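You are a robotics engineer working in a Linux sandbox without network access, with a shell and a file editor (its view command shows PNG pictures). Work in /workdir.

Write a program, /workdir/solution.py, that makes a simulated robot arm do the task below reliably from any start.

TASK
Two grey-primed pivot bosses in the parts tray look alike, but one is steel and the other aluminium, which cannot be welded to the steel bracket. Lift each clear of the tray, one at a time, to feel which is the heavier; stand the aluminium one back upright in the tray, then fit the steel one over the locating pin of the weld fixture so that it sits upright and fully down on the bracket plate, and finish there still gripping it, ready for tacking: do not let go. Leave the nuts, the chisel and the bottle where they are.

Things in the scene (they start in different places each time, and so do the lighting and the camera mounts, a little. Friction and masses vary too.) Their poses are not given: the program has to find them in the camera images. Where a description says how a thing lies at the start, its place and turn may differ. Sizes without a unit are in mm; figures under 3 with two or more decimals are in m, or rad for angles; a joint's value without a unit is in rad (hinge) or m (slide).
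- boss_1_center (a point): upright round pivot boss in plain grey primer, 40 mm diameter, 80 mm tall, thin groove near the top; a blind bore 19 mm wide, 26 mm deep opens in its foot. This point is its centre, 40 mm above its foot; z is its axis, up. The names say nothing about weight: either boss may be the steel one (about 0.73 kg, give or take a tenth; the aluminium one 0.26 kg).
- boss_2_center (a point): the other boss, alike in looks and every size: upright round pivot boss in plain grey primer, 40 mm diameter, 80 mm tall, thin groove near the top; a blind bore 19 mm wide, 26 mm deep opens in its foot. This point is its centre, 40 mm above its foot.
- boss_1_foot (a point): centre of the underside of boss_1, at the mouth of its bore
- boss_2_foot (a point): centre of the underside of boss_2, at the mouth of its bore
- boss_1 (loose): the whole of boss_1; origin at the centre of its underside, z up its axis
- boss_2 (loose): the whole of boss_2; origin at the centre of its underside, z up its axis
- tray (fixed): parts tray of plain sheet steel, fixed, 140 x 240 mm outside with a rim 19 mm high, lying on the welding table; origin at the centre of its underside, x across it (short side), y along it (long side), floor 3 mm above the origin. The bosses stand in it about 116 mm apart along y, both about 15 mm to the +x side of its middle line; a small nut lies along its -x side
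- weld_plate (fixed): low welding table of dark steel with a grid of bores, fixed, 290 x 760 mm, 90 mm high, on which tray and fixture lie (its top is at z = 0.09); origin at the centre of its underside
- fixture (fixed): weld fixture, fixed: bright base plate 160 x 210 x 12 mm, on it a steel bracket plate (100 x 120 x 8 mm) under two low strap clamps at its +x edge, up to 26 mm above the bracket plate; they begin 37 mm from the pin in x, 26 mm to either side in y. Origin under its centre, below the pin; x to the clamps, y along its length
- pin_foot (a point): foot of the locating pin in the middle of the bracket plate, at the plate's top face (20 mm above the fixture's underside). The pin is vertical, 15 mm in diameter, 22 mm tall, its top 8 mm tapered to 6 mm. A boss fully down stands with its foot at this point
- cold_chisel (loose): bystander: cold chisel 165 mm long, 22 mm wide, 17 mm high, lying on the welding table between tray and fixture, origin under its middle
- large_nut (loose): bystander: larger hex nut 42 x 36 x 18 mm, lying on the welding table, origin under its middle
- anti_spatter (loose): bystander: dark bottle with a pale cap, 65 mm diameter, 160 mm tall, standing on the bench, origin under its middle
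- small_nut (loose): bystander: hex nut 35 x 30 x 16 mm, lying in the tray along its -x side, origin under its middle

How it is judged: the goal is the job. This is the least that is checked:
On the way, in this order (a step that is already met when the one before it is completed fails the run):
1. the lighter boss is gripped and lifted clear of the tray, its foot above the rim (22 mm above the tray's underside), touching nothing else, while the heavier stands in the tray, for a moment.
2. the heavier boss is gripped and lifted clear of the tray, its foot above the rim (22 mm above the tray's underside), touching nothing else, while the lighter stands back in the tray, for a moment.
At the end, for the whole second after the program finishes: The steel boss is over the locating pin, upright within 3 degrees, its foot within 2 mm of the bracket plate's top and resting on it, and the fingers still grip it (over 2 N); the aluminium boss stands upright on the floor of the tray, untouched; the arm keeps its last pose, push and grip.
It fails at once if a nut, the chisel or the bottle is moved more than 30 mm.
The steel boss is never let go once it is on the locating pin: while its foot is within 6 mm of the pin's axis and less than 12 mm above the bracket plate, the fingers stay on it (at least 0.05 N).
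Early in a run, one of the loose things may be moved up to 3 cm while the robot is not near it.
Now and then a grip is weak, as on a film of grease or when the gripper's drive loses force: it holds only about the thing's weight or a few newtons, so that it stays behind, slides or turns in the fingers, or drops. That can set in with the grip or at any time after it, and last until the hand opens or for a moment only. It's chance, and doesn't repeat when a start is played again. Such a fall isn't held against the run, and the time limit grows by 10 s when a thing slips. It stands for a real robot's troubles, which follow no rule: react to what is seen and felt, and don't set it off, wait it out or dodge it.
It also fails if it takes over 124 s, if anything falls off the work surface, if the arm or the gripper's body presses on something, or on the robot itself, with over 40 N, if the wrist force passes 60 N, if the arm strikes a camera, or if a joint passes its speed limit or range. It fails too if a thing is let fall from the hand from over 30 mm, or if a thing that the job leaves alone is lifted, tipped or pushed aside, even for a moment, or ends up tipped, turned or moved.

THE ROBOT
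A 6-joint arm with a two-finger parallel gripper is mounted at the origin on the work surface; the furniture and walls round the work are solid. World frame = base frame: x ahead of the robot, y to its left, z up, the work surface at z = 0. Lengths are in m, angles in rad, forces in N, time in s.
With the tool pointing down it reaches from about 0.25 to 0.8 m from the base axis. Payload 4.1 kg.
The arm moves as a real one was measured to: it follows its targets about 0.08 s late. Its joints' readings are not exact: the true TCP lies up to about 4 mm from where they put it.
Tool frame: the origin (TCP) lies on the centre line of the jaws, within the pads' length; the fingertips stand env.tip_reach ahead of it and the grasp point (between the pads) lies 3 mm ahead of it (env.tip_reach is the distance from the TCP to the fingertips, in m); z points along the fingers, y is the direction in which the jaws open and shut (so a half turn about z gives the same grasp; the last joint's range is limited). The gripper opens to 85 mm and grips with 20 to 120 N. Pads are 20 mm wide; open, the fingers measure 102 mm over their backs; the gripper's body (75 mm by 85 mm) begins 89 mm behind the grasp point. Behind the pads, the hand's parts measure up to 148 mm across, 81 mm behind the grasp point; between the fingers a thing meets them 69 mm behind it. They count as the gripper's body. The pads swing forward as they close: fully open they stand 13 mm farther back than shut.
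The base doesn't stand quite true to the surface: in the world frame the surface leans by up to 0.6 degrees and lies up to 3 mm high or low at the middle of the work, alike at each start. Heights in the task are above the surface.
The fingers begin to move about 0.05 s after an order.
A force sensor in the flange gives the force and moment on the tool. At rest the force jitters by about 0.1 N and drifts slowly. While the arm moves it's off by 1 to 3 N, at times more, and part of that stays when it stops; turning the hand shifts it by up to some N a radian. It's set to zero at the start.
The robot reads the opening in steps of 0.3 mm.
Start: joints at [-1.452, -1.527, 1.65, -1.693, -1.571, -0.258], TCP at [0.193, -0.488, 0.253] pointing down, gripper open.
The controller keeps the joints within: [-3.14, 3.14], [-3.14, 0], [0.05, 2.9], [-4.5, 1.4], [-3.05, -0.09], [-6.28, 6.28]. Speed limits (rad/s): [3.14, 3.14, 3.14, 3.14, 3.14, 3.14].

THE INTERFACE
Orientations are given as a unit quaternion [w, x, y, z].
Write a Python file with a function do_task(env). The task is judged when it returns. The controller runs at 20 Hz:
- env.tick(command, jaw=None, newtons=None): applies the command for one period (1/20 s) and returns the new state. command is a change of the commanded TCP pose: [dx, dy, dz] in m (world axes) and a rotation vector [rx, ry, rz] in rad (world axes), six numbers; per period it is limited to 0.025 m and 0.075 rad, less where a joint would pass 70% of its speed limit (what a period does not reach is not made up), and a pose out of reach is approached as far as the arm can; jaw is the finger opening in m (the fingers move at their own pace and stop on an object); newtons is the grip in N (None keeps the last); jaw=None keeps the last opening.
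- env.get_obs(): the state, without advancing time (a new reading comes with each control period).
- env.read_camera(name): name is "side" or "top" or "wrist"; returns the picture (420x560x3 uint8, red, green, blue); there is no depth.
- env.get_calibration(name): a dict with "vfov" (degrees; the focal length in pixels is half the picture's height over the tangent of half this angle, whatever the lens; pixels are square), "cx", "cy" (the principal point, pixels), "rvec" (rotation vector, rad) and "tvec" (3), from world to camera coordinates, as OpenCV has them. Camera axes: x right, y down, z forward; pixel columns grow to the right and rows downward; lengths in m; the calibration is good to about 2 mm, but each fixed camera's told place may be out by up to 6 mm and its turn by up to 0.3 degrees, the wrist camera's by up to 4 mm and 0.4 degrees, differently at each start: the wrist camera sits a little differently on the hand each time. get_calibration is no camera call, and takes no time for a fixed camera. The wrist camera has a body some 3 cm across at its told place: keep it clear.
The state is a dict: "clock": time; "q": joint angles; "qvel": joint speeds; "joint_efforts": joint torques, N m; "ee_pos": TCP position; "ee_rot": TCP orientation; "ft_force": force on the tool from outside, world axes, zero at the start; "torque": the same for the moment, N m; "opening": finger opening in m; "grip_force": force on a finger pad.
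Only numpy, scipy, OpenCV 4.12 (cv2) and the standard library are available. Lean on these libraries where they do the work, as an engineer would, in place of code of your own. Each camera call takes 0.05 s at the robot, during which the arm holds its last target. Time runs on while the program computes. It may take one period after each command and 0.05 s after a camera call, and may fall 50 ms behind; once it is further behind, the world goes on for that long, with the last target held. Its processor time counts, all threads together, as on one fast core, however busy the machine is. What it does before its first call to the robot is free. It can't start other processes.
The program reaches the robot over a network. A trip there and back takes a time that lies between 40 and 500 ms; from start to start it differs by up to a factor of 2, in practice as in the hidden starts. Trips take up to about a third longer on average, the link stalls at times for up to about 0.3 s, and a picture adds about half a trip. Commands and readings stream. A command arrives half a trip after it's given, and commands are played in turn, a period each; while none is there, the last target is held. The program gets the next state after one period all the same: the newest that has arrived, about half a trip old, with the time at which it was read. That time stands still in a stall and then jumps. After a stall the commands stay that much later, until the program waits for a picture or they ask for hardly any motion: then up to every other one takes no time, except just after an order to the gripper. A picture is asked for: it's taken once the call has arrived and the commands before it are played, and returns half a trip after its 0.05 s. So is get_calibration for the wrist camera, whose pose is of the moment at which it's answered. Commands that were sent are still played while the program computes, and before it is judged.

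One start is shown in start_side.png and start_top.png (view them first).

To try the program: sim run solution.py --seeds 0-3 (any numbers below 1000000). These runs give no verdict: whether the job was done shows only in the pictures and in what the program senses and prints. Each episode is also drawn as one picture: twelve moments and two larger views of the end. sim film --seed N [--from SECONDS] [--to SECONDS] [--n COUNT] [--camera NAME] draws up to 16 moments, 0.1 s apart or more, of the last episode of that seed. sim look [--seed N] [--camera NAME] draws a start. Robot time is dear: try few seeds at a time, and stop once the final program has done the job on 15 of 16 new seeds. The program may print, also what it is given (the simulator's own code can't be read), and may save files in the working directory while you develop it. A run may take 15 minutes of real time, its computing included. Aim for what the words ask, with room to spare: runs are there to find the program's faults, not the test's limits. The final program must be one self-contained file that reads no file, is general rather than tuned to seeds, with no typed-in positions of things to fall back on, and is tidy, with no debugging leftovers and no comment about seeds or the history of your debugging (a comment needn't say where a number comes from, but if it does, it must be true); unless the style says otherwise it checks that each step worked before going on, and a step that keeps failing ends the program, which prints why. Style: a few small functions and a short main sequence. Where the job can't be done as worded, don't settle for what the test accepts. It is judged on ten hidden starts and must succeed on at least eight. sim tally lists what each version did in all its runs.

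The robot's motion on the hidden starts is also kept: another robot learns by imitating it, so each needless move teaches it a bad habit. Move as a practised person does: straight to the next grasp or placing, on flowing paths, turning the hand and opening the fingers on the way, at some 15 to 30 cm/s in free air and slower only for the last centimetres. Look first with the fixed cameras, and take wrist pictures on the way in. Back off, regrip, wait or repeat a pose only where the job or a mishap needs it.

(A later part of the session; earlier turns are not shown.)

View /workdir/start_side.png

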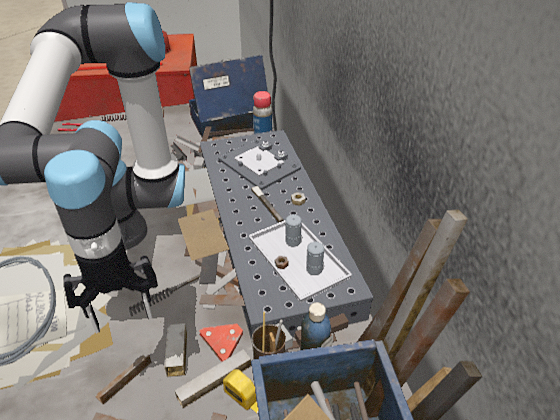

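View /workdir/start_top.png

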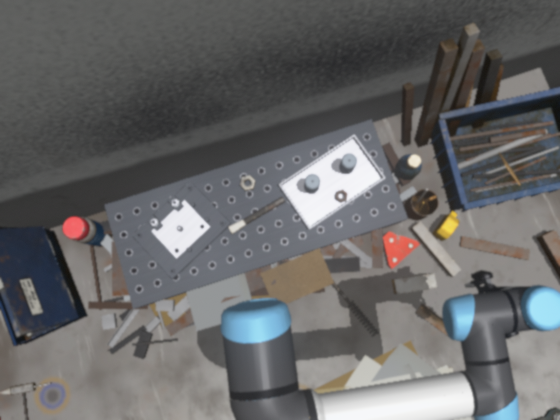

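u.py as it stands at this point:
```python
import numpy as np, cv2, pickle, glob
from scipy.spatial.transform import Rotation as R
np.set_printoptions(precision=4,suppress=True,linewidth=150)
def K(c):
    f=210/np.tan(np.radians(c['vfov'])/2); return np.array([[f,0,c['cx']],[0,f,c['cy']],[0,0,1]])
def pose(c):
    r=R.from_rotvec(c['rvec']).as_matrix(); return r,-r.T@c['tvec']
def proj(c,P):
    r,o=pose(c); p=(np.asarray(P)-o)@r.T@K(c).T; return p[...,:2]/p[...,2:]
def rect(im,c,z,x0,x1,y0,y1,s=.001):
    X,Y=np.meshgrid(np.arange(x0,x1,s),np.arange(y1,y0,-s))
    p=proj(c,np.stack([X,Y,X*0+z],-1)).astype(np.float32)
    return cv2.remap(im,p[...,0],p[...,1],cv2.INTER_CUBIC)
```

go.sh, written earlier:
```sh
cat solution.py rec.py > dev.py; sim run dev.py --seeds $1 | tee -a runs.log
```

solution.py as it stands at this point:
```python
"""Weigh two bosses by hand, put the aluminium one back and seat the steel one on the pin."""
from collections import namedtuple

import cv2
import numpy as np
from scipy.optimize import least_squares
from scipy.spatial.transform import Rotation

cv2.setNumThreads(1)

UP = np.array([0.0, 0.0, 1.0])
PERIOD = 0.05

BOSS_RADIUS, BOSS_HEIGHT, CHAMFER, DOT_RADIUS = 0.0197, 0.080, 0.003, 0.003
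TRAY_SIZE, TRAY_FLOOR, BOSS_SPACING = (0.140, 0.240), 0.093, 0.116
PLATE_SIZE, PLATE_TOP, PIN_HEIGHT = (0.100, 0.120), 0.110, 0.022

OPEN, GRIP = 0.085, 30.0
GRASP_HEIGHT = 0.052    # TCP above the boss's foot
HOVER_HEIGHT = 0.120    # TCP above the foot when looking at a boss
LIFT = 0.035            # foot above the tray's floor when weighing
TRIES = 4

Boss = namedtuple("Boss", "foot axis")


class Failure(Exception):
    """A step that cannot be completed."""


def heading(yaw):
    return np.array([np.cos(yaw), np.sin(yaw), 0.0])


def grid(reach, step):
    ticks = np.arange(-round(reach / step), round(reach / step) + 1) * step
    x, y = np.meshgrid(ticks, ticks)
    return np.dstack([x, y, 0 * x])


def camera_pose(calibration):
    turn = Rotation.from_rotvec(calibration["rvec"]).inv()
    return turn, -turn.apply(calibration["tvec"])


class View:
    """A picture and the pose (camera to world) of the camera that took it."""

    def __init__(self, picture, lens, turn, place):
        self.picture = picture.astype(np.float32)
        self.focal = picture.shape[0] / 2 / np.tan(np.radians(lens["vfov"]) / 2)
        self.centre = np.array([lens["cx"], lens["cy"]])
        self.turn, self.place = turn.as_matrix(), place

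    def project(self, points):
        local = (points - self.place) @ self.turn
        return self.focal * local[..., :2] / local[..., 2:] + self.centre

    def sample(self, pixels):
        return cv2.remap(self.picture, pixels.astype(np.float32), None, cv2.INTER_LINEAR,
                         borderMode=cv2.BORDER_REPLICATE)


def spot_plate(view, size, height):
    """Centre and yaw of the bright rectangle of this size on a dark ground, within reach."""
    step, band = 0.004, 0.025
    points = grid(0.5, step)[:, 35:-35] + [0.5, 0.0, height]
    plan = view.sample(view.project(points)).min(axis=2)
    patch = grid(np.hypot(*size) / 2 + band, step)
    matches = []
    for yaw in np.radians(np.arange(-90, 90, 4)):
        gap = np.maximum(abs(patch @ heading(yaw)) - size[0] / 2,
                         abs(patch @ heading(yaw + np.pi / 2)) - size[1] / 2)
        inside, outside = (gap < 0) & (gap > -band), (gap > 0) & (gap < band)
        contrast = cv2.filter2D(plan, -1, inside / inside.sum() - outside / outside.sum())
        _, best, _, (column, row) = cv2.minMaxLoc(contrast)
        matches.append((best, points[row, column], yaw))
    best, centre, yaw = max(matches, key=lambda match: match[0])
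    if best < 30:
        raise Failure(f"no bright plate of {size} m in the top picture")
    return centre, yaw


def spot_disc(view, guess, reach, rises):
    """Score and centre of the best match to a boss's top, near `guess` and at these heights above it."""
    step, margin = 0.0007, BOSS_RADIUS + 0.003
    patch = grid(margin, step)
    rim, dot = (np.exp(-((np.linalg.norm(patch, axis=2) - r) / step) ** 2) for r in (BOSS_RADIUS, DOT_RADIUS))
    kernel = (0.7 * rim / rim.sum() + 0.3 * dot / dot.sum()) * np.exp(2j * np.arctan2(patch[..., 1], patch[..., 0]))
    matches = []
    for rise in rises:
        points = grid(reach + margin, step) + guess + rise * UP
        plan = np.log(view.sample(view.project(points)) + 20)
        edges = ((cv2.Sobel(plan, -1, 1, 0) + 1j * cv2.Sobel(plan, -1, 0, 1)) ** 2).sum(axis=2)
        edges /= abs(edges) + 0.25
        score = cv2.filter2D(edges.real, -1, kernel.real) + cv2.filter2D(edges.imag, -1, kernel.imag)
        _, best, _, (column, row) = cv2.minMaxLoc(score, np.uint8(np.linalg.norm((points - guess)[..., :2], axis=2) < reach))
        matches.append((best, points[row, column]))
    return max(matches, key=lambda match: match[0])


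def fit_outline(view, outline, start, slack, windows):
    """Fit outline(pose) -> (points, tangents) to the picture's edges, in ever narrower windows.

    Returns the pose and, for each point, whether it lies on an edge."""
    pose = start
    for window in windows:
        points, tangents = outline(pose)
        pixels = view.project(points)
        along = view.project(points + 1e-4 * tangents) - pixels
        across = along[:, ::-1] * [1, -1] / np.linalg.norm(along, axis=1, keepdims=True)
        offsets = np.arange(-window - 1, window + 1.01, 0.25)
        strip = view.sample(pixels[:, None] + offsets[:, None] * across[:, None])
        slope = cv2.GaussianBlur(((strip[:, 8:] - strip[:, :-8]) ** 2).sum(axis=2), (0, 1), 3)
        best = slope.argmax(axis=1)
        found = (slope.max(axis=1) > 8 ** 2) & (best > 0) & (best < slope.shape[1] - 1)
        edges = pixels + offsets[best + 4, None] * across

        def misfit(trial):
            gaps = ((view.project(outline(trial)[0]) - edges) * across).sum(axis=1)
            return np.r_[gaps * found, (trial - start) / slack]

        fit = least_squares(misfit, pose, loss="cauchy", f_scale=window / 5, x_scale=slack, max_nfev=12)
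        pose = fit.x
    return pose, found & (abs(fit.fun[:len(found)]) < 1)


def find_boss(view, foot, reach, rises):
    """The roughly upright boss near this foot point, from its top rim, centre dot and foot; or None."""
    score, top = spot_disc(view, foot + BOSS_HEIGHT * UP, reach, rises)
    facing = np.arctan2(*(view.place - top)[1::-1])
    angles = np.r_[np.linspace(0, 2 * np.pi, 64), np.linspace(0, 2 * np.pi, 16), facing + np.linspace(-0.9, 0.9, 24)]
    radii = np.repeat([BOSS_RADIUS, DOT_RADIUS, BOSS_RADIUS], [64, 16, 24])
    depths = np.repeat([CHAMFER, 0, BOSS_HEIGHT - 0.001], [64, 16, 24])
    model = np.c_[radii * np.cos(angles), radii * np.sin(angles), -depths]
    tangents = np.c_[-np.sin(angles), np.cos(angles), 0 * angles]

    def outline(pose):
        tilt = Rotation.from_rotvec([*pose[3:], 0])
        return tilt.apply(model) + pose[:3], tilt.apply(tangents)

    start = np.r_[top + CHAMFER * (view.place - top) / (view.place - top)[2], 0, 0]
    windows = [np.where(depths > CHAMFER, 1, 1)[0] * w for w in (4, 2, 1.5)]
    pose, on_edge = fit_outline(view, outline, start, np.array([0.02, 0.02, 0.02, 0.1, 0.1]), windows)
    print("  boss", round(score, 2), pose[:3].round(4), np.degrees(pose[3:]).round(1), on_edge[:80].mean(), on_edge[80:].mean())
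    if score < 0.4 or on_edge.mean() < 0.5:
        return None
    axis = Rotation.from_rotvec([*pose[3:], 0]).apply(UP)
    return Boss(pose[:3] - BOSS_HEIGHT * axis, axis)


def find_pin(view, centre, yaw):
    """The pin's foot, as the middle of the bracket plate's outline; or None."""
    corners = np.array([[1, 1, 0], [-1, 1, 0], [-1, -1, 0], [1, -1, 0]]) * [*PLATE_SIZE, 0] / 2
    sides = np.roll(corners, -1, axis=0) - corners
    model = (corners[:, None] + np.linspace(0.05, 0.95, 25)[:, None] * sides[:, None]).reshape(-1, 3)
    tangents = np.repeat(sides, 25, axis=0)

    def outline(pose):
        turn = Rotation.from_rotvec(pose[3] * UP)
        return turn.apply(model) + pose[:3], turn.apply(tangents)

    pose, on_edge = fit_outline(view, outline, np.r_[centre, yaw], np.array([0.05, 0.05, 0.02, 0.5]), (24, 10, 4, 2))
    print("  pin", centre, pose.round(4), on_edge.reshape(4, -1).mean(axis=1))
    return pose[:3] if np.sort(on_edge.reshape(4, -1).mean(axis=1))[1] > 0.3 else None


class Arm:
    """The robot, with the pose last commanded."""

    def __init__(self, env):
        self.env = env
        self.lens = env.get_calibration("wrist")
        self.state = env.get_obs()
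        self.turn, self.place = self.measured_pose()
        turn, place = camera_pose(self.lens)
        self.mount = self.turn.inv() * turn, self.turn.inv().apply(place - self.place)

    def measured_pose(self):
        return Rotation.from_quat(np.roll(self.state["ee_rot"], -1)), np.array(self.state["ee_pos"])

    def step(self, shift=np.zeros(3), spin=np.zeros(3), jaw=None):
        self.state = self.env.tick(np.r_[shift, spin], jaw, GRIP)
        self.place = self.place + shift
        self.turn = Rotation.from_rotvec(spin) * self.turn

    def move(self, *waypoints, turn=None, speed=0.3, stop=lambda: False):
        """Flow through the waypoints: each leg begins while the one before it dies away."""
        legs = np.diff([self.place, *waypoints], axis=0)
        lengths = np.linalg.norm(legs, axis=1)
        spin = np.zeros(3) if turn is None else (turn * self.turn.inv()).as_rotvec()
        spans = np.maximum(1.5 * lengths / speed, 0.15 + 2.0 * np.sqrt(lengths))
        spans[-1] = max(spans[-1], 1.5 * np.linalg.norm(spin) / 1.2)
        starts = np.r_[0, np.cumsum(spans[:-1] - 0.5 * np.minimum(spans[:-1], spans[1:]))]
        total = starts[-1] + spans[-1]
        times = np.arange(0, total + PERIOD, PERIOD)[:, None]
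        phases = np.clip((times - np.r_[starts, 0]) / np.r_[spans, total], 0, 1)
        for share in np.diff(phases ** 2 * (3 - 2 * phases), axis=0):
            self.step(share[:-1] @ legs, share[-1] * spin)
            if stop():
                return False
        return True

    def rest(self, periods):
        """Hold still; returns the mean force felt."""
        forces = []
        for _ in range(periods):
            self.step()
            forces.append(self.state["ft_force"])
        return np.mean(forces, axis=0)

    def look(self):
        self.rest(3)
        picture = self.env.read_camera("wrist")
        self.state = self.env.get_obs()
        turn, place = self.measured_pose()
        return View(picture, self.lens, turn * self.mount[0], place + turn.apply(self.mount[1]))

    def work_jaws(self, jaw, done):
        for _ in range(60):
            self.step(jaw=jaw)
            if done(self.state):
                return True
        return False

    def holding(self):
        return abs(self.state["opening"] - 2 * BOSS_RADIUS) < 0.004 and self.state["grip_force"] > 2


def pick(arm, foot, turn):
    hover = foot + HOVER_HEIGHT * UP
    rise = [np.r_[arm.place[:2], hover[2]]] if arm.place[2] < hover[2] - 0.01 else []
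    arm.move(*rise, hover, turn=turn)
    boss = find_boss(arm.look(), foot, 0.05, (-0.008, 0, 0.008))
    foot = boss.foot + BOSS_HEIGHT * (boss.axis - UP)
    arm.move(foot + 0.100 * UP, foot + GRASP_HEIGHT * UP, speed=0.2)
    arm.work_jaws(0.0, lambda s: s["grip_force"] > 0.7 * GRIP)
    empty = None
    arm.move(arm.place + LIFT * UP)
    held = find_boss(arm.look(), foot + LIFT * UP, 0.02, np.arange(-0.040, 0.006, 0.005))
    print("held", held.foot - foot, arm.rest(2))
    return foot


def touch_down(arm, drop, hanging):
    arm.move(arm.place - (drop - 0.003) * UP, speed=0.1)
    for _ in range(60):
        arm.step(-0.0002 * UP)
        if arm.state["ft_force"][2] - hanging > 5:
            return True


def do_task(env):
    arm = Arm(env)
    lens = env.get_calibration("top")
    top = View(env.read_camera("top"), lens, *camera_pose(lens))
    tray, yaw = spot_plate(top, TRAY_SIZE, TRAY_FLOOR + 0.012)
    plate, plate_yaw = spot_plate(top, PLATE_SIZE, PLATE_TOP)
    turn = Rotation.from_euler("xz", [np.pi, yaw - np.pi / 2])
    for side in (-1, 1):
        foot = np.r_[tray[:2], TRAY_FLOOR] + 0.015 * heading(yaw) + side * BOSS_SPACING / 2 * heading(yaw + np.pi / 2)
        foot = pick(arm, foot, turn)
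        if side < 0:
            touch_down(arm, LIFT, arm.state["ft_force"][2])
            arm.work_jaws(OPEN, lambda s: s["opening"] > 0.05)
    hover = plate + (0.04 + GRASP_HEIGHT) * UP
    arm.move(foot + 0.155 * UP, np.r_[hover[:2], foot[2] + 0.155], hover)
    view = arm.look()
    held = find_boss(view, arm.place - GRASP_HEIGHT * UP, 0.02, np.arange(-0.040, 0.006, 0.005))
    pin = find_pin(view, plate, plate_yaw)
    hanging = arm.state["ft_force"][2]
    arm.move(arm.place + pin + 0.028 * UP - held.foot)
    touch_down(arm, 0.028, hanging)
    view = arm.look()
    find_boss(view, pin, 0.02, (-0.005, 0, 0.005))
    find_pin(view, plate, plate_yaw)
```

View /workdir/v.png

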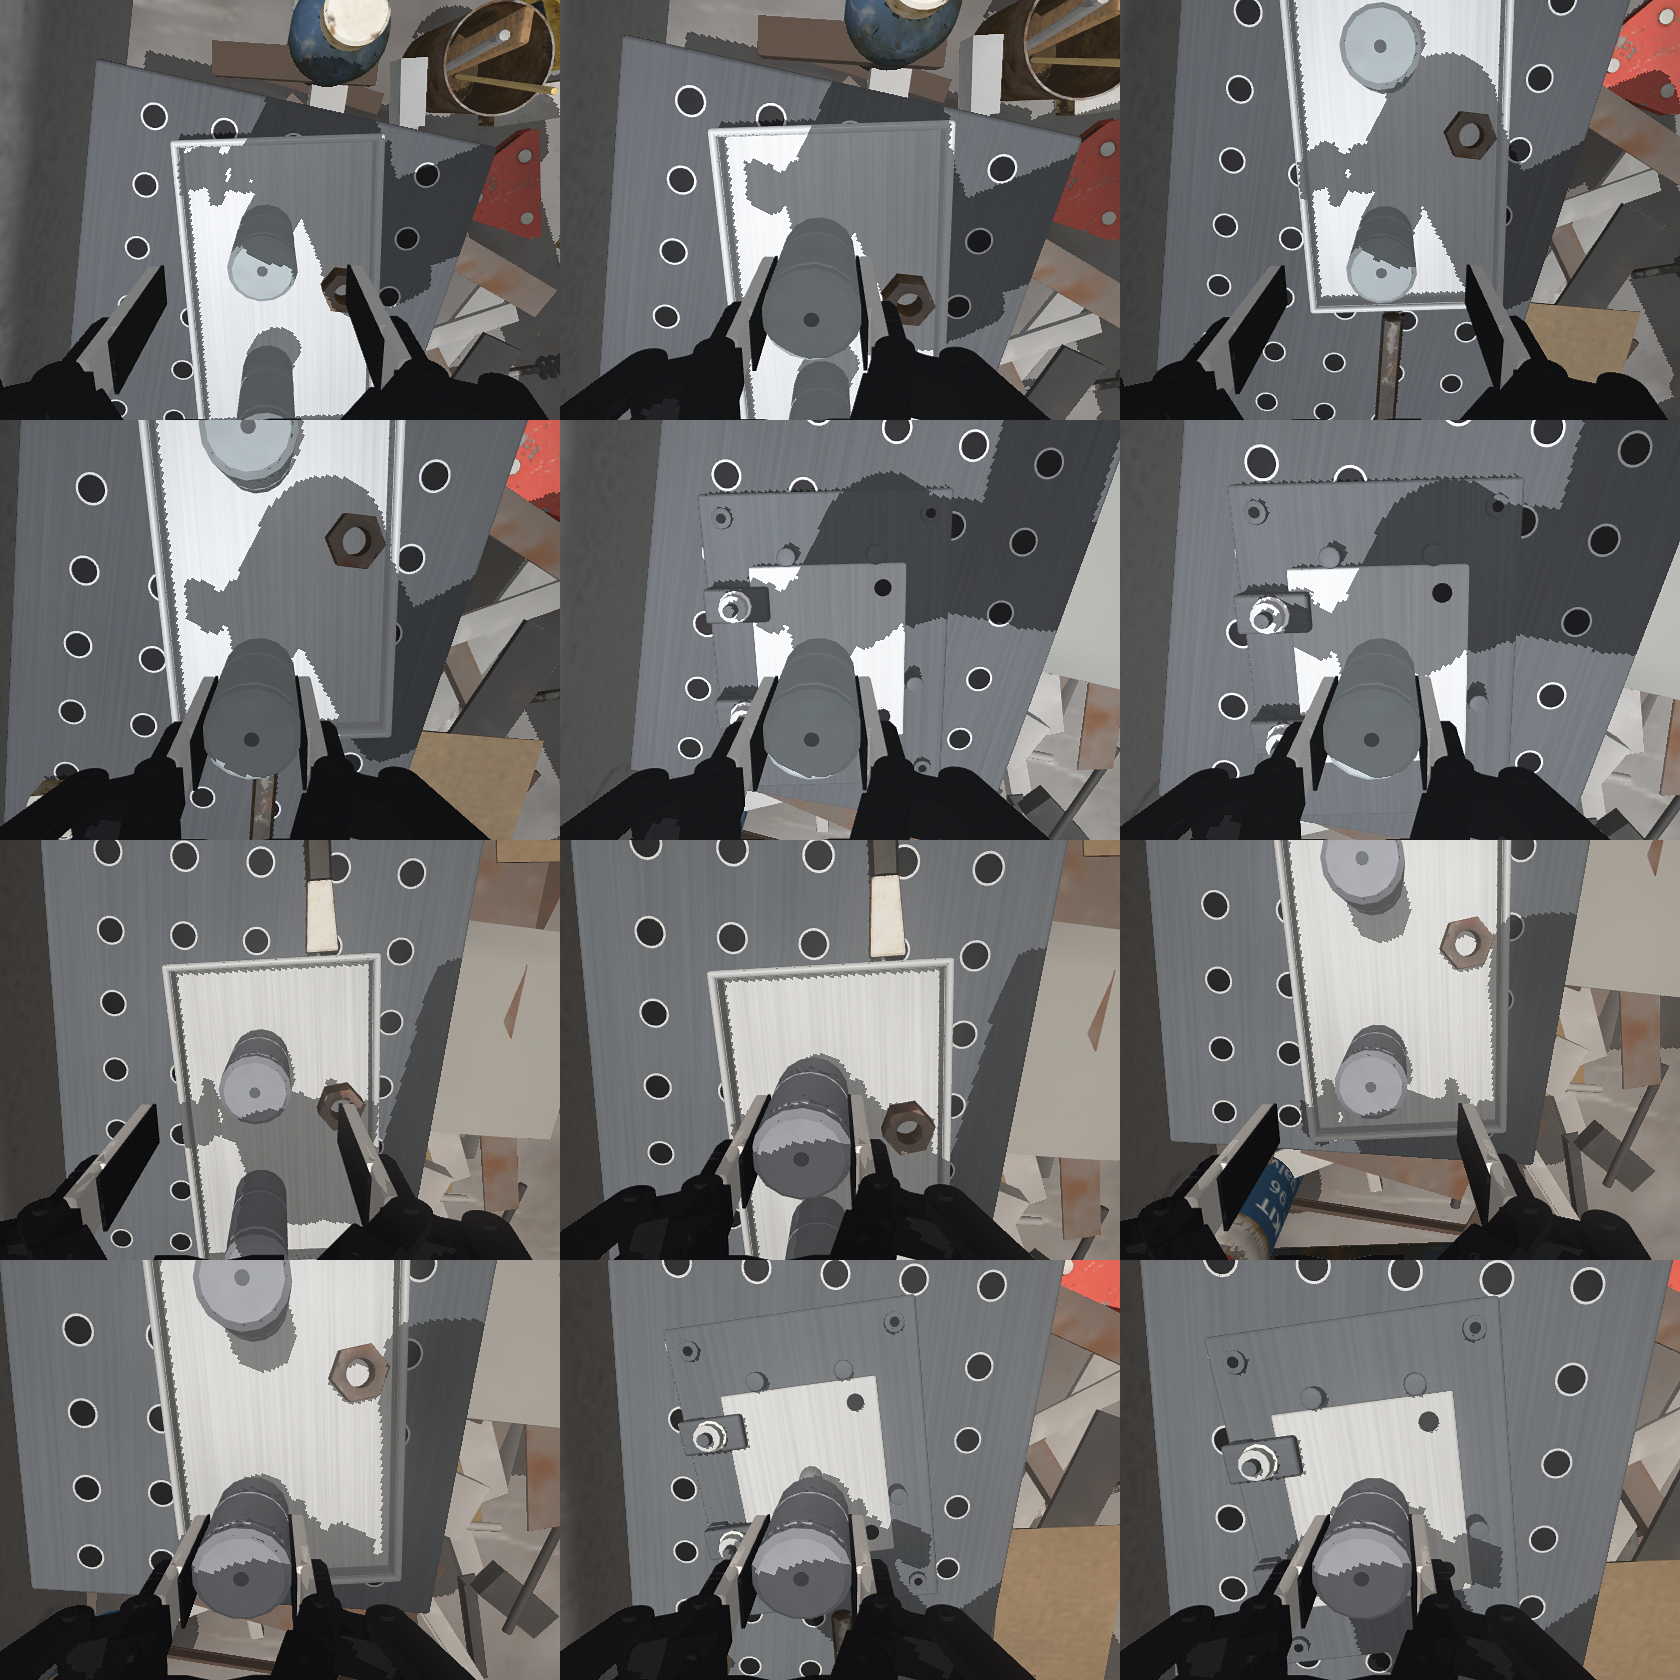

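```bash
cd /workdir; cp solution.py v1.py; cat solution.py > probe.py; cat >> probe.py <<'E'
def do_task(env):
    arm = Arm(env)
    lens = env.get_calibration("top")
    top = View(env.read_camera("top"), lens, *camera_pose(lens))
    tray, yaw = spot_plate(top, TRAY_SIZE, TRAY_FLOOR + 0.012)
    plate, plate_yaw = spot_plate(top, PLATE_SIZE, PLATE_TOP)
    turn = Rotation.from_euler("xz", [np.pi, yaw - np.pi / 2]); ey=heading(yaw+np.pi/2)
    for d in (-.02,.1):
        arm.move(plate+.12*UP+d*ey,turn=turn); arm.rest(4); find_pin(arm.look(),plate,plate_yaw)
    foot = np.r_[tray[:2], TRAY_FLOOR] + 0.015 * heading(yaw) - BOSS_SPACING / 2 * ey
    for d,h in ((-.075,.06),(0,.06),(0,.12),(.1,.12)):
        arm.move(foot+h*UP+d*ey); arm.rest(4); find_boss(arm.look(),foot,.04,(-.008,0,.008))
E
sed -i 's/for d,h in ((-.075,.06)/for d,h in ((-.03,.06)/; s/    for d,h in ((/    arm.move(foot+.13*UP-.03*ey)\n    for d,h in ((/' probe.py
cat probe.py rec.py > dev.py; sim run dev.py --seeds 1
```

```text
seed 1: ran (15.18 s, 0.23 s of it while the program computed)
  peaks (forces smoothed over 0.04 s; joint_speed as a share of its limit): {'wrist_N': 1.16, 'joint_speed': 0.21}
  printed:
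    pic 0 top 0.7917
    pic 1 wrist 4.2833
      pin [ 0.488 -0.124  0.11 ] [ 0.4952 -0.1275  0.1074  0.519 ] [1.   1.   0.96 0.52]
    pic 2 wrist 6.1
      pin [ 0.488 -0.124  0.11 ] [ 0.4967 -0.1275  0.1061  0.5173] [1.   0.84 0.   0.56]
    pic 3 wrist 8.8667
      boss 0.56 [0.3767 0.1995 0.1755] [6.4 1.7] 0.675 0.041666666666666664
    pic 4 wrist 10.325
      boss 0.62 [0.3765 0.2019 0.1746] [1.3 0.4] 0.875 0.8333333333333334
    pic 5 wrist 11.9333
      boss 0.59 [0.3767 0.202  0.175 ] [1.2 0.5] 0.8875 1.0
    pic 6 wrist 13.6917
      boss 0.75 [0.3776 0.2024 0.1744] [ 1.3 -1.3] 0.9 0.5416666666666666
    LOG d/r1459.pkl
seed 1 drawn, picture: /workdir/pics/film_7_1.png
1 run
```

```bash
cd /workdir; cat > lib.py <<'E'
from u import *; import solution as S
def views(f):
    L,P,C=pickle.load(open(f'd/r{f}.pkl','rb'))
    c,o=C['wrist']; t0=R.from_quat(o['ee_rot'],scalar_first=True); tu,pl=S.camera_pose(c)
    m=t0.inv()*tu,t0.inv().apply(pl-o['ee_pos']); V=[]
    for n,im,o,k in P:
        t=R.from_quat(o['ee_rot'],scalar_first=True)
        v=S.View(im,c,t*m[0],o['ee_pos']+t.apply(m[1])) if n=='wrist' else S.View(im,C[n][0],*S.camera_pose(C[n][0]))
        v.o=o;v.im=im;V.append(v)
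    return V
def zoom(v,c,pts,r=70,n=700):
    x,y=(v.project(c)-r).astype(int); k=n/2/r
    z=cv2.resize(cv2.getRectSubPix(v.im,(2*r,2*r),(x+r-.5,y+r-.5)),(n,n),interpolation=cv2.INTER_CUBIC)
    for q in v.project(pts): cv2.circle(z,tuple(((q-[x,y]+.5)*k).astype(int)),1,(255,0,0),-1)
    return z
def ring(r,z,n=48):
    a=np.linspace(0,2*np.pi,n,endpoint=False); return np.c_[r*np.cos(a),r*np.sin(a),z+0*a]
E
cat > a.py <<'E'
from lib import *
V=views(1459)
A=[];B=[]
for v in V[3:]:
    p=v.project(np.array([.3767,.202,.175])); x,y=p.round().astype(int)
    g=cv2.resize(v.picture[y-12:y+13,x-12:x+13].mean(2),None,fx=8,fy=8,interpolation=cv2.INTER_CUBIC)
    m=(g<(g[100,100]+np.median(g))/2).astype(np.uint8); n,l,st,ce=cv2.connectedComponentsWithStats(m); c=(ce[l[100,100]]+.5)/8-.5+[x-12,y-12]
    d=v.turn@np.r_[(c-v.centre)/v.focal,1]; d/=np.linalg.norm(d); M=np.eye(3)-np.outer(d,d); A.append(M);B.append(M@v.place); print(c,np.sqrt(st[l[100,100],4]/np.pi)/8*((np.array([.3767,.202,.175])-v.place)@v.turn[:,2])/v.focal)
top=np.linalg.lstsq(np.vstack(A),np.hstack(B),rcond=None)[0]; print(top,[v.project(top) for v in V[3:]])
pts=top+np.vstack([ring(.02,-.003),ring(.017,0),ring(.02,-.08)])
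Z=[zoom(v,top-[0,0,.03],pts,r) for v,r in zip(V[3:],(100,90,70,70))]
cv2.imwrite('v.png',np.vstack([np.hstack(Z[:2]),np.hstack(Z[2:])])[...,::-1])
E
python3 a.py
```

View /workdir/v.png

```text
[248.7188 371.7615] 0.002839434288828278
[246.4155 306.8771] 0.00291271938887042
[254.3043 252.3709] 0.0029600793157352483
[248.8978  54.9376] 0.003094495306676558
[0.3767 0.2021 0.1747] [array([247.2109, 371.6562]), array([245.6783, 307.0772]), array([254.2106, 252.3584]), array([250.9506,  54.9708])]
```

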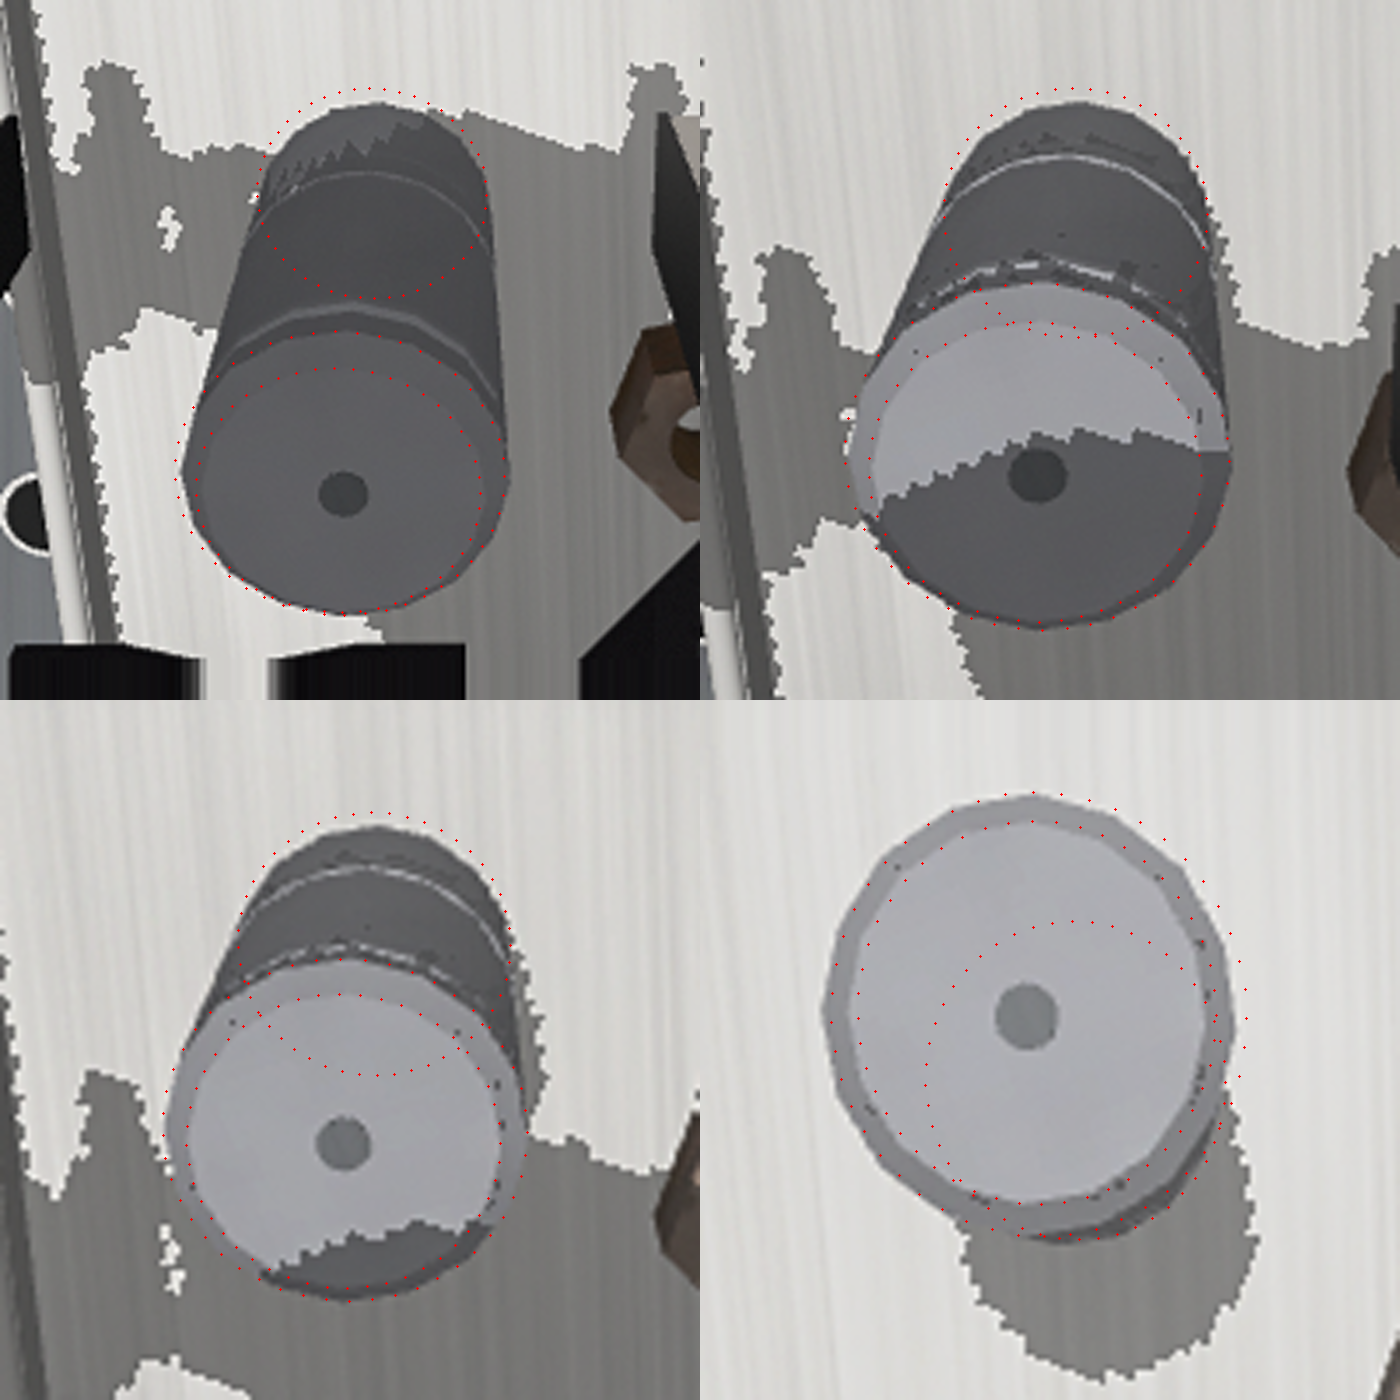

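```bash
cd /workdir; python3 - <<'E'
s=open('solution.py').read()
head=s[:s.index('def find_boss')]
arm=s[s.index('class Arm:'):s.index('def pick(')]
head=head.replace('''BOSS_RADIUS, BOSS_HEIGHT, CHAMFER, DOT_RADIUS = 0.0197, 0.080, 0.003, 0.003
''','''BOSS_HEIGHT, CHAMFER = 0.080, 0.003
BOSS_RADIUS, FOOT_RADIUS, DOT_RADIUS = 0.0197, 0.018, 0.003     # as they show in pictures
''').replace('GRIP = 0.085, 30.0','GRIP = 0.085, 20.0').replace('''HOVER_HEIGHT = 0.120    # TCP above the foot when looking at a boss
''','''PASS_HEIGHT = 0.105     # TCP above the foot when the fingertips clear the boss's top
VIEW_HEIGHT = 0.135     # TCP above the foot when looking at a boss
''').replace('''borderMode=cv2.BORDER_REPLICATE)
''','''borderMode=cv2.BORDER_REPLICATE)

    def contrast(self, bright, dark):
        """For each row of point pairs, how steadily the first points are brighter than the second."""
        first, second = (self.sample(self.project(points)).mean(axis=2) for points in (bright, dark))
        return np.clip(np.log((first + 20) / (second + 20)) / 0.25, -1, 1).mean(axis=1)
''')
mid='''def ring(radius, depth, angles):
    return np.c_[radius * np.cos(angles), radius * np.sin(angles), np.full(len(angles), -depth)]


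def find_boss(view, foot, reach, rises, tilts=(0.0,)):
    """The boss near this foot point, from its top rim, centre dot and foot; or None.

    It may be tilted about the jaws' axis, which is the picture's x axis."""
    score, top = spot_disc(view, foot + BOSS_HEIGHT * UP, reach, rises)
    sight = view.place - top
    top = top + CHAMFER * sight / sight[2]
    around, front = np.linspace(0, 2 * np.pi, 64), np.arctan2(sight[1], sight[0]) + np.linspace(-0.9, 0.9, 24)
    model = np.vstack([ring(BOSS_RADIUS, CHAMFER, around), ring(DOT_RADIUS, 0, around[::4])])

    def outline(pose, points=None):
        points = model if points is None else points
        lean = Rotation.from_rotvec(pose[3] * view.turn[:, 0])
        return lean.apply(points) + pose[:3], lean.apply(np.cross(UP, points) / BOSS_RADIUS)

    pose, on_edge = fit_outline(view, outline, np.r_[top, 0], np.array([0.02, 0.02, 0.02, 0.002]), (4, 2, 1.5))
    outside, inside = (np.array([outline([*pose[:3], tilt], ring(FOOT_RADIUS + gap, BOSS_HEIGHT, front))[0]
                                 for tilt in tilts]) for gap in (0.0005, -0.0005))
    match = view.contrast(outside, inside)
    tilt = tilts[np.argmax(match - 2 * np.abs(tilts))]
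    print("  boss", round(score, 2), pose[:3].round(4), np.degrees(tilt).round(1), on_edge.mean(), match.max().round(2))
    if score < 0.4 or on_edge.mean() < 0.4:
        return None
    axis = Rotation.from_rotvec(tilt * view.turn[:, 0]).apply(UP)
    return Boss(pose[:3] - BOSS_HEIGHT * axis, axis)


def find_held(arm, view):
    """The boss in the fingers, wherever it may have slid or turned to; or None."""
    foot = arm.place + GRASP_HEIGHT * arm.turn.apply(UP)
    return find_boss(view, foot, 0.02, np.arange(-0.045, 0.021, 0.005), np.radians(np.arange(-20, 20.1, 0.25)))


def find_pin(view, centre, yaw):
    """The pin's foot, as the middle of the bracket plate's outline."""
    corners = np.array([[1, 1, 0], [-1, 1, 0], [-1, -1, 0], [1, -1, 0]]) * [*PLATE_SIZE, 0] / 2
    sides = np.roll(corners, -1, axis=0) - corners
    model = (corners[:, None] + np.linspace(0.05, 0.95, 25)[:, None] * sides[:, None]).reshape(-1, 3)
    tangents = np.repeat(sides, 25, axis=0)

    def outline(pose):
        turn = Rotation.from_rotvec(pose[3] * UP)
        return turn.apply(model) + pose[:3], turn.apply(tangents)

    places = centre + grid(0.026, 0.002).reshape(-1, 1, 3)
    edge = outline([0, 0, 0, yaw])[0]
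    start = places[view.contrast(places + 0.94 * edge, places + 1.06 * edge).argmax(), 0]
    pose, on_edge = fit_outline(view, outline, np.r_[start, yaw], np.array([0.05, 0.05, 0.02, 0.5]), (10, 5, 3, 2))
    print("  pin", start.round(4), pose.round(4), on_edge.reshape(4, -1).mean(axis=1))
    if np.sort(on_edge.reshape(4, -1).mean(axis=1))[1] < 0.25:
        raise Failure("the bracket plate is not where the top camera showed it")
    return pose[:3]


'''
tail='''def look_at_bosses(arm, feet, turn):
    """Pass over the standing bosses and return where their feet are."""
    viewpoint = np.mean(feet, axis=0) + VIEW_HEIGHT * UP - 0.015 * turn.apply([1, 0, 0])
    clear = viewpoint[2] - VIEW_HEIGHT + PASS_HEIGHT
    rise = [np.r_[arm.place[:2], clear]] if arm.place[2] < clear else []
    arm.move(*rise, viewpoint, turn=turn)
    view = arm.look()
    bosses = [find_boss(view, foot, 0.055, (-0.009, -0.003, 0.003, 0.009)) for foot in feet]
    if None in bosses:
        raise Failure("a boss is not standing where it should")
    return [boss.foot for boss in bosses]


def put_down(arm, drop):
    arm.move(arm.place - drop * UP, speed=0.1)
    if not arm.work_jaws(OPEN, lambda state: state["opening"] > 0.048):
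        raise Failure("the fingers do not open")


def try_lift(arm, foot):
    """Grip the boss and lift it. Returns its weight, or lets go again if it slipped and returns None."""
    arm.move(foot + PASS_HEIGHT * UP, foot + GRASP_HEIGHT * UP, speed=0.2)
    arm.work_jaws(0.0, lambda state: state["opening"] < 0.06)
    arm.tare = arm.state["ft_force"][2]
    arm.work_jaws(0.0, lambda state: state["grip_force"] > 0.7 * GRIP or state["opening"] < 0.03, 20)
    if not arm.holding():
        put_down(arm, 0.0)
        return None
    arm.move(arm.place + LIFT * UP)
    boss = find_held(arm, arm.look())
    weight = arm.tare - arm.state["ft_force"][2]
    gap = 0.0 if boss is None else boss.foot[2] - foot[2]
    print("  lift", round(gap, 4), round(weight, 2), arm.state["grip_force"])
    if arm.holding() and gap > LIFT - 0.005 and boss.axis[2] > np.cos(np.radians(3)):
        return weight
    put_down(arm, max(gap - 0.002, 0.0) if arm.holding() else 0.0)
    return None


def pick(arm, feet, index, turn):
    """Lift one of the bosses clear and return its weight; `feet` is brought up to date."""
    for _ in range(TRIES):
        feet[:] = look_at_bosses(arm, feet, turn)
        weight = try_lift(arm, feet[index])
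        if weight is not None:
            return weight
        print("The boss slipped; gripping it again.")
    raise Failure("the boss keeps slipping out of the fingers")


def carry(arm, plate, other):
    """Take the boss to just above the pin, over the other boss if that is in the way."""
    hover = np.r_[plate[:2], other[2] + PLATE_TOP - TRAY_FLOOR + 0.042 + GRASP_HEIGHT]
    route = np.linspace(arm.place, hover, 50)
    in_the_way = np.linalg.norm((route - other)[:, :2], axis=1).min() < 0.065
    height = other[2] + BOSS_HEIGHT + 0.02 + GRASP_HEIGHT if in_the_way else hover[2] + 0.01
    return arm.move(np.r_[arm.place[:2], height], np.r_[hover[:2], height], hover, stop=lambda: not arm.holding())


def press_home(arm, reach):
    """Creep down until the plate bears the boss. The command never leads the arm by much, which bounds the push."""
    lowest = arm.place[2] - reach
    for _ in range(120):
        lead = arm.state["ee_pos"][2] - arm.place[2]
        if arm.place[2] < lowest or (arm.state["ft_force"][2] > arm.tare + 1 and lead < 0.004):
            break
        arm.step(-np.clip(0.0017 - lead, 0, 0.0004) * UP)


def seat(arm, plate, yaw):
    """Fit the held boss over the pin. True once it is seen and felt to be fully down."""
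    view = arm.look()
    boss, pin = find_held(arm, view), find_pin(view, plate, yaw)
    for _ in range(TRIES):
        if boss is None or not arm.holding():
            return False
        tilt = np.cross(boss.axis, UP)
        upright = Rotation.from_rotvec(tilt * (np.linalg.norm(tilt) > np.radians(2)))
        goal = pin + upright.apply(arm.place - boss.foot)
        arm.move(goal + (PIN_HEIGHT + 0.008) * UP, turn=upright * arm.turn, speed=0.1)
        arm.move(goal + 0.005 * UP, speed=0.1)
        press_home(arm, 0.012)
        boss = find_held(arm, arm.look())
        print("  seat", (arm.state["ee_pos"] - goal).round(4), boss and (boss.foot - pin).round(4), arm.state["ft_force"].round(1), arm.tare)
        if (boss is not None and arm.holding() and np.linalg.norm(boss.foot - pin) < 0.008
                and boss.axis[2] > np.cos(np.radians(2.5)) and arm.state["ft_force"][2] > arm.tare - 3):
            return True
    raise Failure("the boss will not go fully down on the pin")


def fit_steel_boss(env):
    arm = Arm(env)
    lens = env.get_calibration("top")
    top = View(env.read_camera("top"), lens, *camera_pose(lens))
    tray, tray_yaw = spot_plate(top, TRAY_SIZE, TRAY_FLOOR + 0.012)
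    plate, plate_yaw = spot_plate(top, PLATE_SIZE, PLATE_TOP)
    turn = Rotation.from_euler("xz", [np.pi, tray_yaw - np.pi / 2])
    feet = [np.r_[tray[:2], TRAY_FLOOR] + 0.015 * heading(tray_yaw) + along * heading(tray_yaw + np.pi / 2)
            for along in (BOSS_SPACING / 2, -BOSS_SPACING / 2)]

    first = pick(arm, feet, 0, turn)
    put_down(arm, LIFT)
    second = pick(arm, feet, 1, turn)
    print(f"The bosses weigh {first:.1f} N and {second:.1f} N.")
    if abs(first - second) < 1.5:
        raise Failure("the two weights cannot be told apart")
    steel = int(second > first)
    if steel == 0:
        put_down(arm, LIFT)
        pick(arm, feet, steel, turn)

    if not (carry(arm, plate, feet[1 - steel]) and seat(arm, plate, plate_yaw)):
        arm.look()
        raise Failure("the steel boss was lost on the way")
    print("The steel boss is down on the pin and held.")


def do_task(env):
    try:
        fit_steel_boss(env)
    except Failure as failure:
        print(f"Stopped: {failure}.")
'''
arm=arm.replace('def work_jaws(self, jaw, done):\n        for _ in range(60):','def work_jaws(self, jaw, done, periods=40):\n        for _ in range(periods):')
open('solution.py','w').write(head+mid+arm+tail)
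E
bash go.sh 2-5
```

```text
seed 2: ran (56.67 s, 1.9 s of it while the program computed)
  peaks (forces smoothed over 0.04 s; joint_speed as a share of its limit): {'wrist_N': 9.42, 'joint_speed': 0.2}
  printed:
    pic 0 top 0.8333
    pic 1 wrist 4.2333
      boss 0.63 [ 0.4884 -0.099   0.171 ] 0.0 0.875 0.91
      boss 0.74 [ 0.5493 -0.202   0.1704] 0.0 0.8875 -0.09
    pic 2 wrist 7.4333
      boss 0.61 [ 0.4878 -0.1007  0.2043] -1.5 0.325 0.87
      lift 0.0 8.1 21.08142592209333
    The boss slipped; gripping it again.
    pic 3 wrist 9.8667
      boss 0.63 [ 0.487  -0.0967  0.1723] 0.0 0.775 0.75
      boss 0.75 [ 0.5493 -0.2019  0.1698] 0.0 0.825 0.03
    pic 4 wrist 13.075
      boss 0.62 [ 0.4851 -0.0969  0.2055] -0.2 0.7625 0.88
      lift 0.0332 7.03 21.097010060911998
    pic 5 wrist 16.0
      boss 0.61 [ 0.485  -0.0973  0.1717] 0.0 0.8125 0.85
      boss 0.72 [ 0.5493 -0.202   0.1702] 0.0 0.8125 0.0
    pic 6 wrist 19.3083
      boss 0.56 [ 0.5495 -0.2049  0.2068] -1.5 0.3375 0.99
      lift 0.0 3.24 20.55606079547431
    The boss slipped; gripping it again.
    pic 7 wrist 21.8417
      boss 0.6 [ 0.4853 -0.0979  0.1727] 0.0 0.8375 0.74
      boss 0.73 [ 0.5476 -0.2012  0.1697] 0.0 0.8375 -0.06
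    pic 8 wrist 25.1417
      boss 0.58 [ 0.548  -0.2041  0.2066] -1.5 0.3625 0.91
      lift 0.0 2.89 20.552912023859875
    The boss slipped; gripping it again.
    pic 9 wrist 27.6667
      boss 0.6 [ 0.485  -0.0974  0.1717] 0.0 0.85 0.82
      boss 0.75 [ 0.5462 -0.2007  0.1699] 0.0 0.8375 -0.07
    pic 10 wrist 30.9667
      boss 0.55 [ 0.5465 -0.2054  0.2104] -2.0 0.4 1.0
      lift 0.0406 3.12 20.53465658473769
    The bosses weigh 7.0 N and 3.1 N.
    pic 11 wrist 33.9917
      boss 0.6 [ 0.485  -0.0973  0.1715] 0.0 0.85 0.84
      boss 0.72 [ 0.5452 -0.2012  0.1702] 0.0 0.8875 -0.02
    pic 12 wrist 37.2667
      boss 0.62 [ 0.4843 -0.1005  0.2077] -1.8 0.3125 1.0
      lift 0.0 7.36 21.088412094541127
    The boss slipped; gripping it again.
    pic 13 wrist 39.7
      boss 0.57 [ 0.4833 -0.0951  0.172 ] 0.0 0.8125 0.84
      boss 0.76 [ 0.5452 -0.2013  0.1701] 0.0 0.875 -0.04
    pic 14 wrist 42.9417
      boss 0.64 [ 0.4832 -0.0993  0.2111] -2.0 0.3625 1.0
      lift 0.0 7.38 21.089389634871623
    The boss slipped; gripping it again.
    pic 15 wrist 45.3667
      boss 0.55 [ 0.481  -0.0925  0.1714] 0.0 0.775 0.83
      boss 0.75 [ 0.5453 -0.2013  0.1702] 0.0 0.825 -0.02
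    pic 16 wrist 48.5667
      boss 0.67 [ 0.4799 -0.0934  0.1718] 0.0 0.7375 0.96
      lift 0.0004 1.88 20.261865722131915
    The boss slipped; gripping it again.
    pic 17 wrist 51.0
      boss 0.56 [ 0.4796 -0.0938  0.1718] 0.0 0.85 0.77
      boss 0.76 [ 0.5453 -0.2012  0.1702] 0.0 0.8375 0.0
    pic 18 wrist 54.1833
      boss 0.66 [ 0.4784 -0.0947  0.1723] 0.0 0.75 0.95
      lift 0.0004 1.42 20.261373194352927
    The boss slipped; gripping it again.
    Stopped: the boss keeps slipping out of the fingers.
    LOG d/r1529.pkl
seed 3: ran (24.42 s, 1.0 s of it while the program computed)
  peaks (forces smoothed over 0.04 s; joint_speed as a share of its limit): {'wrist_N': 31.39, 'joint_speed': 0.21}
  printed:
    pic 0 top 0.525
    pic 1 wrist 3.65
      boss 0.45 [ 0.4889 -0.1108  0.1747] 0.0 0.85 0.33
      boss 0.68 [ 0.55   -0.2137  0.1718] 0.0 0.7375 -0.58
    pic 2 wrist 6.475
      boss 0.48 [ 0.4875 -0.1109  0.2085] -0.5 0.8 0.85
      lift 0.0337 7.0 21.104099735239288
    pic 3 wrist 9.025
      boss 0.51 [ 0.4878 -0.111   0.1746] 0.0 0.8375 0.42
      boss 0.78 [ 0.5499 -0.2137  0.1722] 0.0 0.9 -0.13
    pic 4 wrist 11.95
      boss 0.54 [ 0.5489 -0.2139  0.2045] -0.2 0.7875 0.79
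      lift 0.0323 3.35 21.516964363036095
    The bosses weigh 7.0 N and 3.3 N.
    pic 5 wrist 14.5917
      boss 0.5 [ 0.4877 -0.1109  0.1744] 0.0 0.8125 0.48
      boss 0.78 [ 0.5508 -0.2136  0.1722] 0.0 0.95 -0.12
    pic 6 wrist 17.4083
      boss 0.46 [ 0.4864 -0.1111  0.2083] -0.2 0.8 0.83
      lift 0.0339 7.64 21.10641715094971
    pic 7 wrist 20.2917
      boss 0.54 [0.3547 0.2196 0.2301] -0.2 0.825 0.81
      pin [0.36  0.226 0.11 ] [0.3563 0.2259 0.1118 0.7397] [0.12 0.92 0.88 0.36]
    pic 8 wrist 22.9083
      boss 0.52 [0.3572 0.2258 0.1936] -0.2 0.8625 0.8
      seat [0.0004 0.0001 0.0013] [0.0007 0.0002 0.0018] [-8.7 -3.4 26.6] -0.2573808992544316
    The steel boss is down on the pin and held.
    LOG d/r1526.pkl
seed 4: ran (28.74 s, 1.12 s of it while the program computed)
  peaks (forces smoothed over 0.04 s; joint_speed as a share of its limit): {'wrist_N': 32.34, 'joint_speed': 0.3}
  printed:
    pic 0 top 0.55
    pic 1 wrist 5.1833
      boss 0.58 [0.3883 0.2651 0.173 ] 0.0 0.775 0.69
      boss 0.72 [0.44   0.1632 0.1706] 0.0 0.8625 -0.01
    pic 2 wrist 8.0167
      boss 0.56 [0.3873 0.2648 0.2064] -0.2 0.825 1.0
      lift 0.0334 3.94 20.422066889232156
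    pic 3 wrist 10.5917
      boss 0.6 [0.3869 0.2649 0.1717] 0.0 0.7625 0.77
      boss 0.74 [0.4401 0.163  0.1703] 0.0 0.85 -0.45
    pic 4 wrist 13.55
      boss 0.6 [0.4391 0.1622 0.2051] -0.2 0.85 0.97
      lift 0.0348 7.22 21.05635535773729
    The bosses weigh 3.9 N and 7.2 N.
    pic 5 wrist 16.575
      boss 0.6 [ 0.5147 -0.1911  0.2093] 6.0 0.75 0.61
      pin [ 0.528 -0.204  0.11 ] [ 0.5286 -0.2052  0.1019  0.4884] [0.08 1.   0.96 0.52]
    pic 6 wrist 19.9167
      boss 0.57 [ 0.5346 -0.2213  0.1997] -7.5 0.6375 0.96
      seat [-0.0002  0.0011 -0.0041] [ 0.0014 -0.0068  0.0184] [-1.2  8.4  1.3] -0.03149406447315499
    pic 7 wrist 21.825
      boss 0.6 [ 0.5241 -0.1918  0.1632] 7.0 0.7875 0.74
      seat [-0.    -0.     0.005] [-0.0001  0.0046 -0.0181] [-2.4  1.4  7.7] -0.03149406447315499
    pic 8 wrist 25.4
      boss 0.58 [ 0.535  -0.2232  0.2033] -7.8 0.4625 0.96
      seat [-0.0001  0.0012 -0.0038] [ 0.0017 -0.0083  0.0221] [-0.5  8.2  0.7] -0.03149406447315499
    pic 9 wrist 27.2083
      boss 0.6 [ 0.5251 -0.1925  0.163 ] 5.8 0.775 0.72
      seat [ 0.0009 -0.0012  0.0077] [ 0.0001  0.0055 -0.0185] [-4.4 -0.3 31.7] -0.03149406447315499
    Stopped: the boss will not go fully down on the pin.
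    LOG d/r1530.pkl
seed 5: ran (24.41 s, 1.0 s of it while the program computed)
  peaks (forces smoothed over 0.04 s; joint_speed as a share of its limit): {'wrist_N': 8.07, 'joint_speed': 0.21}
  printed:
    pic 0 top 0.5583
    pic 1 wrist 3.975
      boss 0.47 [ 0.5143 -0.069   0.1715] 0.0 0.675 0.86
      boss 0.84 [ 0.5818 -0.1607  0.1694] 0.0 0.9375 -0.22
    pic 2 wrist 6.8167
      boss 0.64 [ 0.5046 -0.0568  0.1827] 6.2 0.6625 0.77
      lift 0.0117 6.63 21.065800265416073
    The boss slipped; gripping it again.
    pic 3 wrist 9.0833
      boss 0.54 [ 0.5127 -0.0677  0.1703] 0.0 0.7625 0.99
      boss 0.86 [ 0.5818 -0.1607  0.1692] 0.0 0.95 -0.61
    pic 4 wrist 11.9167
      boss 0.61 [ 0.5056 -0.06    0.1884] 4.0 0.2375 0.86
      lift 0.0 7.06 21.064602220885345
    The boss slipped; gripping it again.
    pic 5 wrist 14.0
      boss 0.5 [ 0.5137 -0.0671  0.1714] 0.0 0.775 0.92
      boss 0.87 [ 0.5818 -0.1607  0.1691] 0.0 0.95 -0.54
    pic 6 wrist 16.8333
      boss 0.64 [ 0.5042 -0.0552  0.183 ] -2.0 0.7 0.78
      lift 0.0116 6.69 21.08127539980174
    The boss slipped; gripping it again.
    pic 7 wrist 19.1083
      boss 0.54 [ 0.5114 -0.0661  0.1689] 0.0 0.725 0.98
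      boss 0.86 [ 0.5818 -0.1607  0.1689] 0.0 0.9 -0.47
    pic 8 wrist 21.9583
      boss 0.62 [ 0.5027 -0.0552  0.1834] 6.2 0.6625 0.77
      lift 0.0149 7.67 21.068682043999303
    The boss slipped; gripping it again.
    Stopped: the boss keeps slipping out of the fingers.
    LOG d/r1527.pkl
seed 2 drawn, picture: /workdir/pics/film_11_2.png
seed 3 drawn, picture: /workdir/pics/film_11_3.png
seed 4 drawn, picture: /workdir/pics/film_11_4.png
seed 5 drawn, picture: /workdir/pics/film_11_5.png
4 run
```

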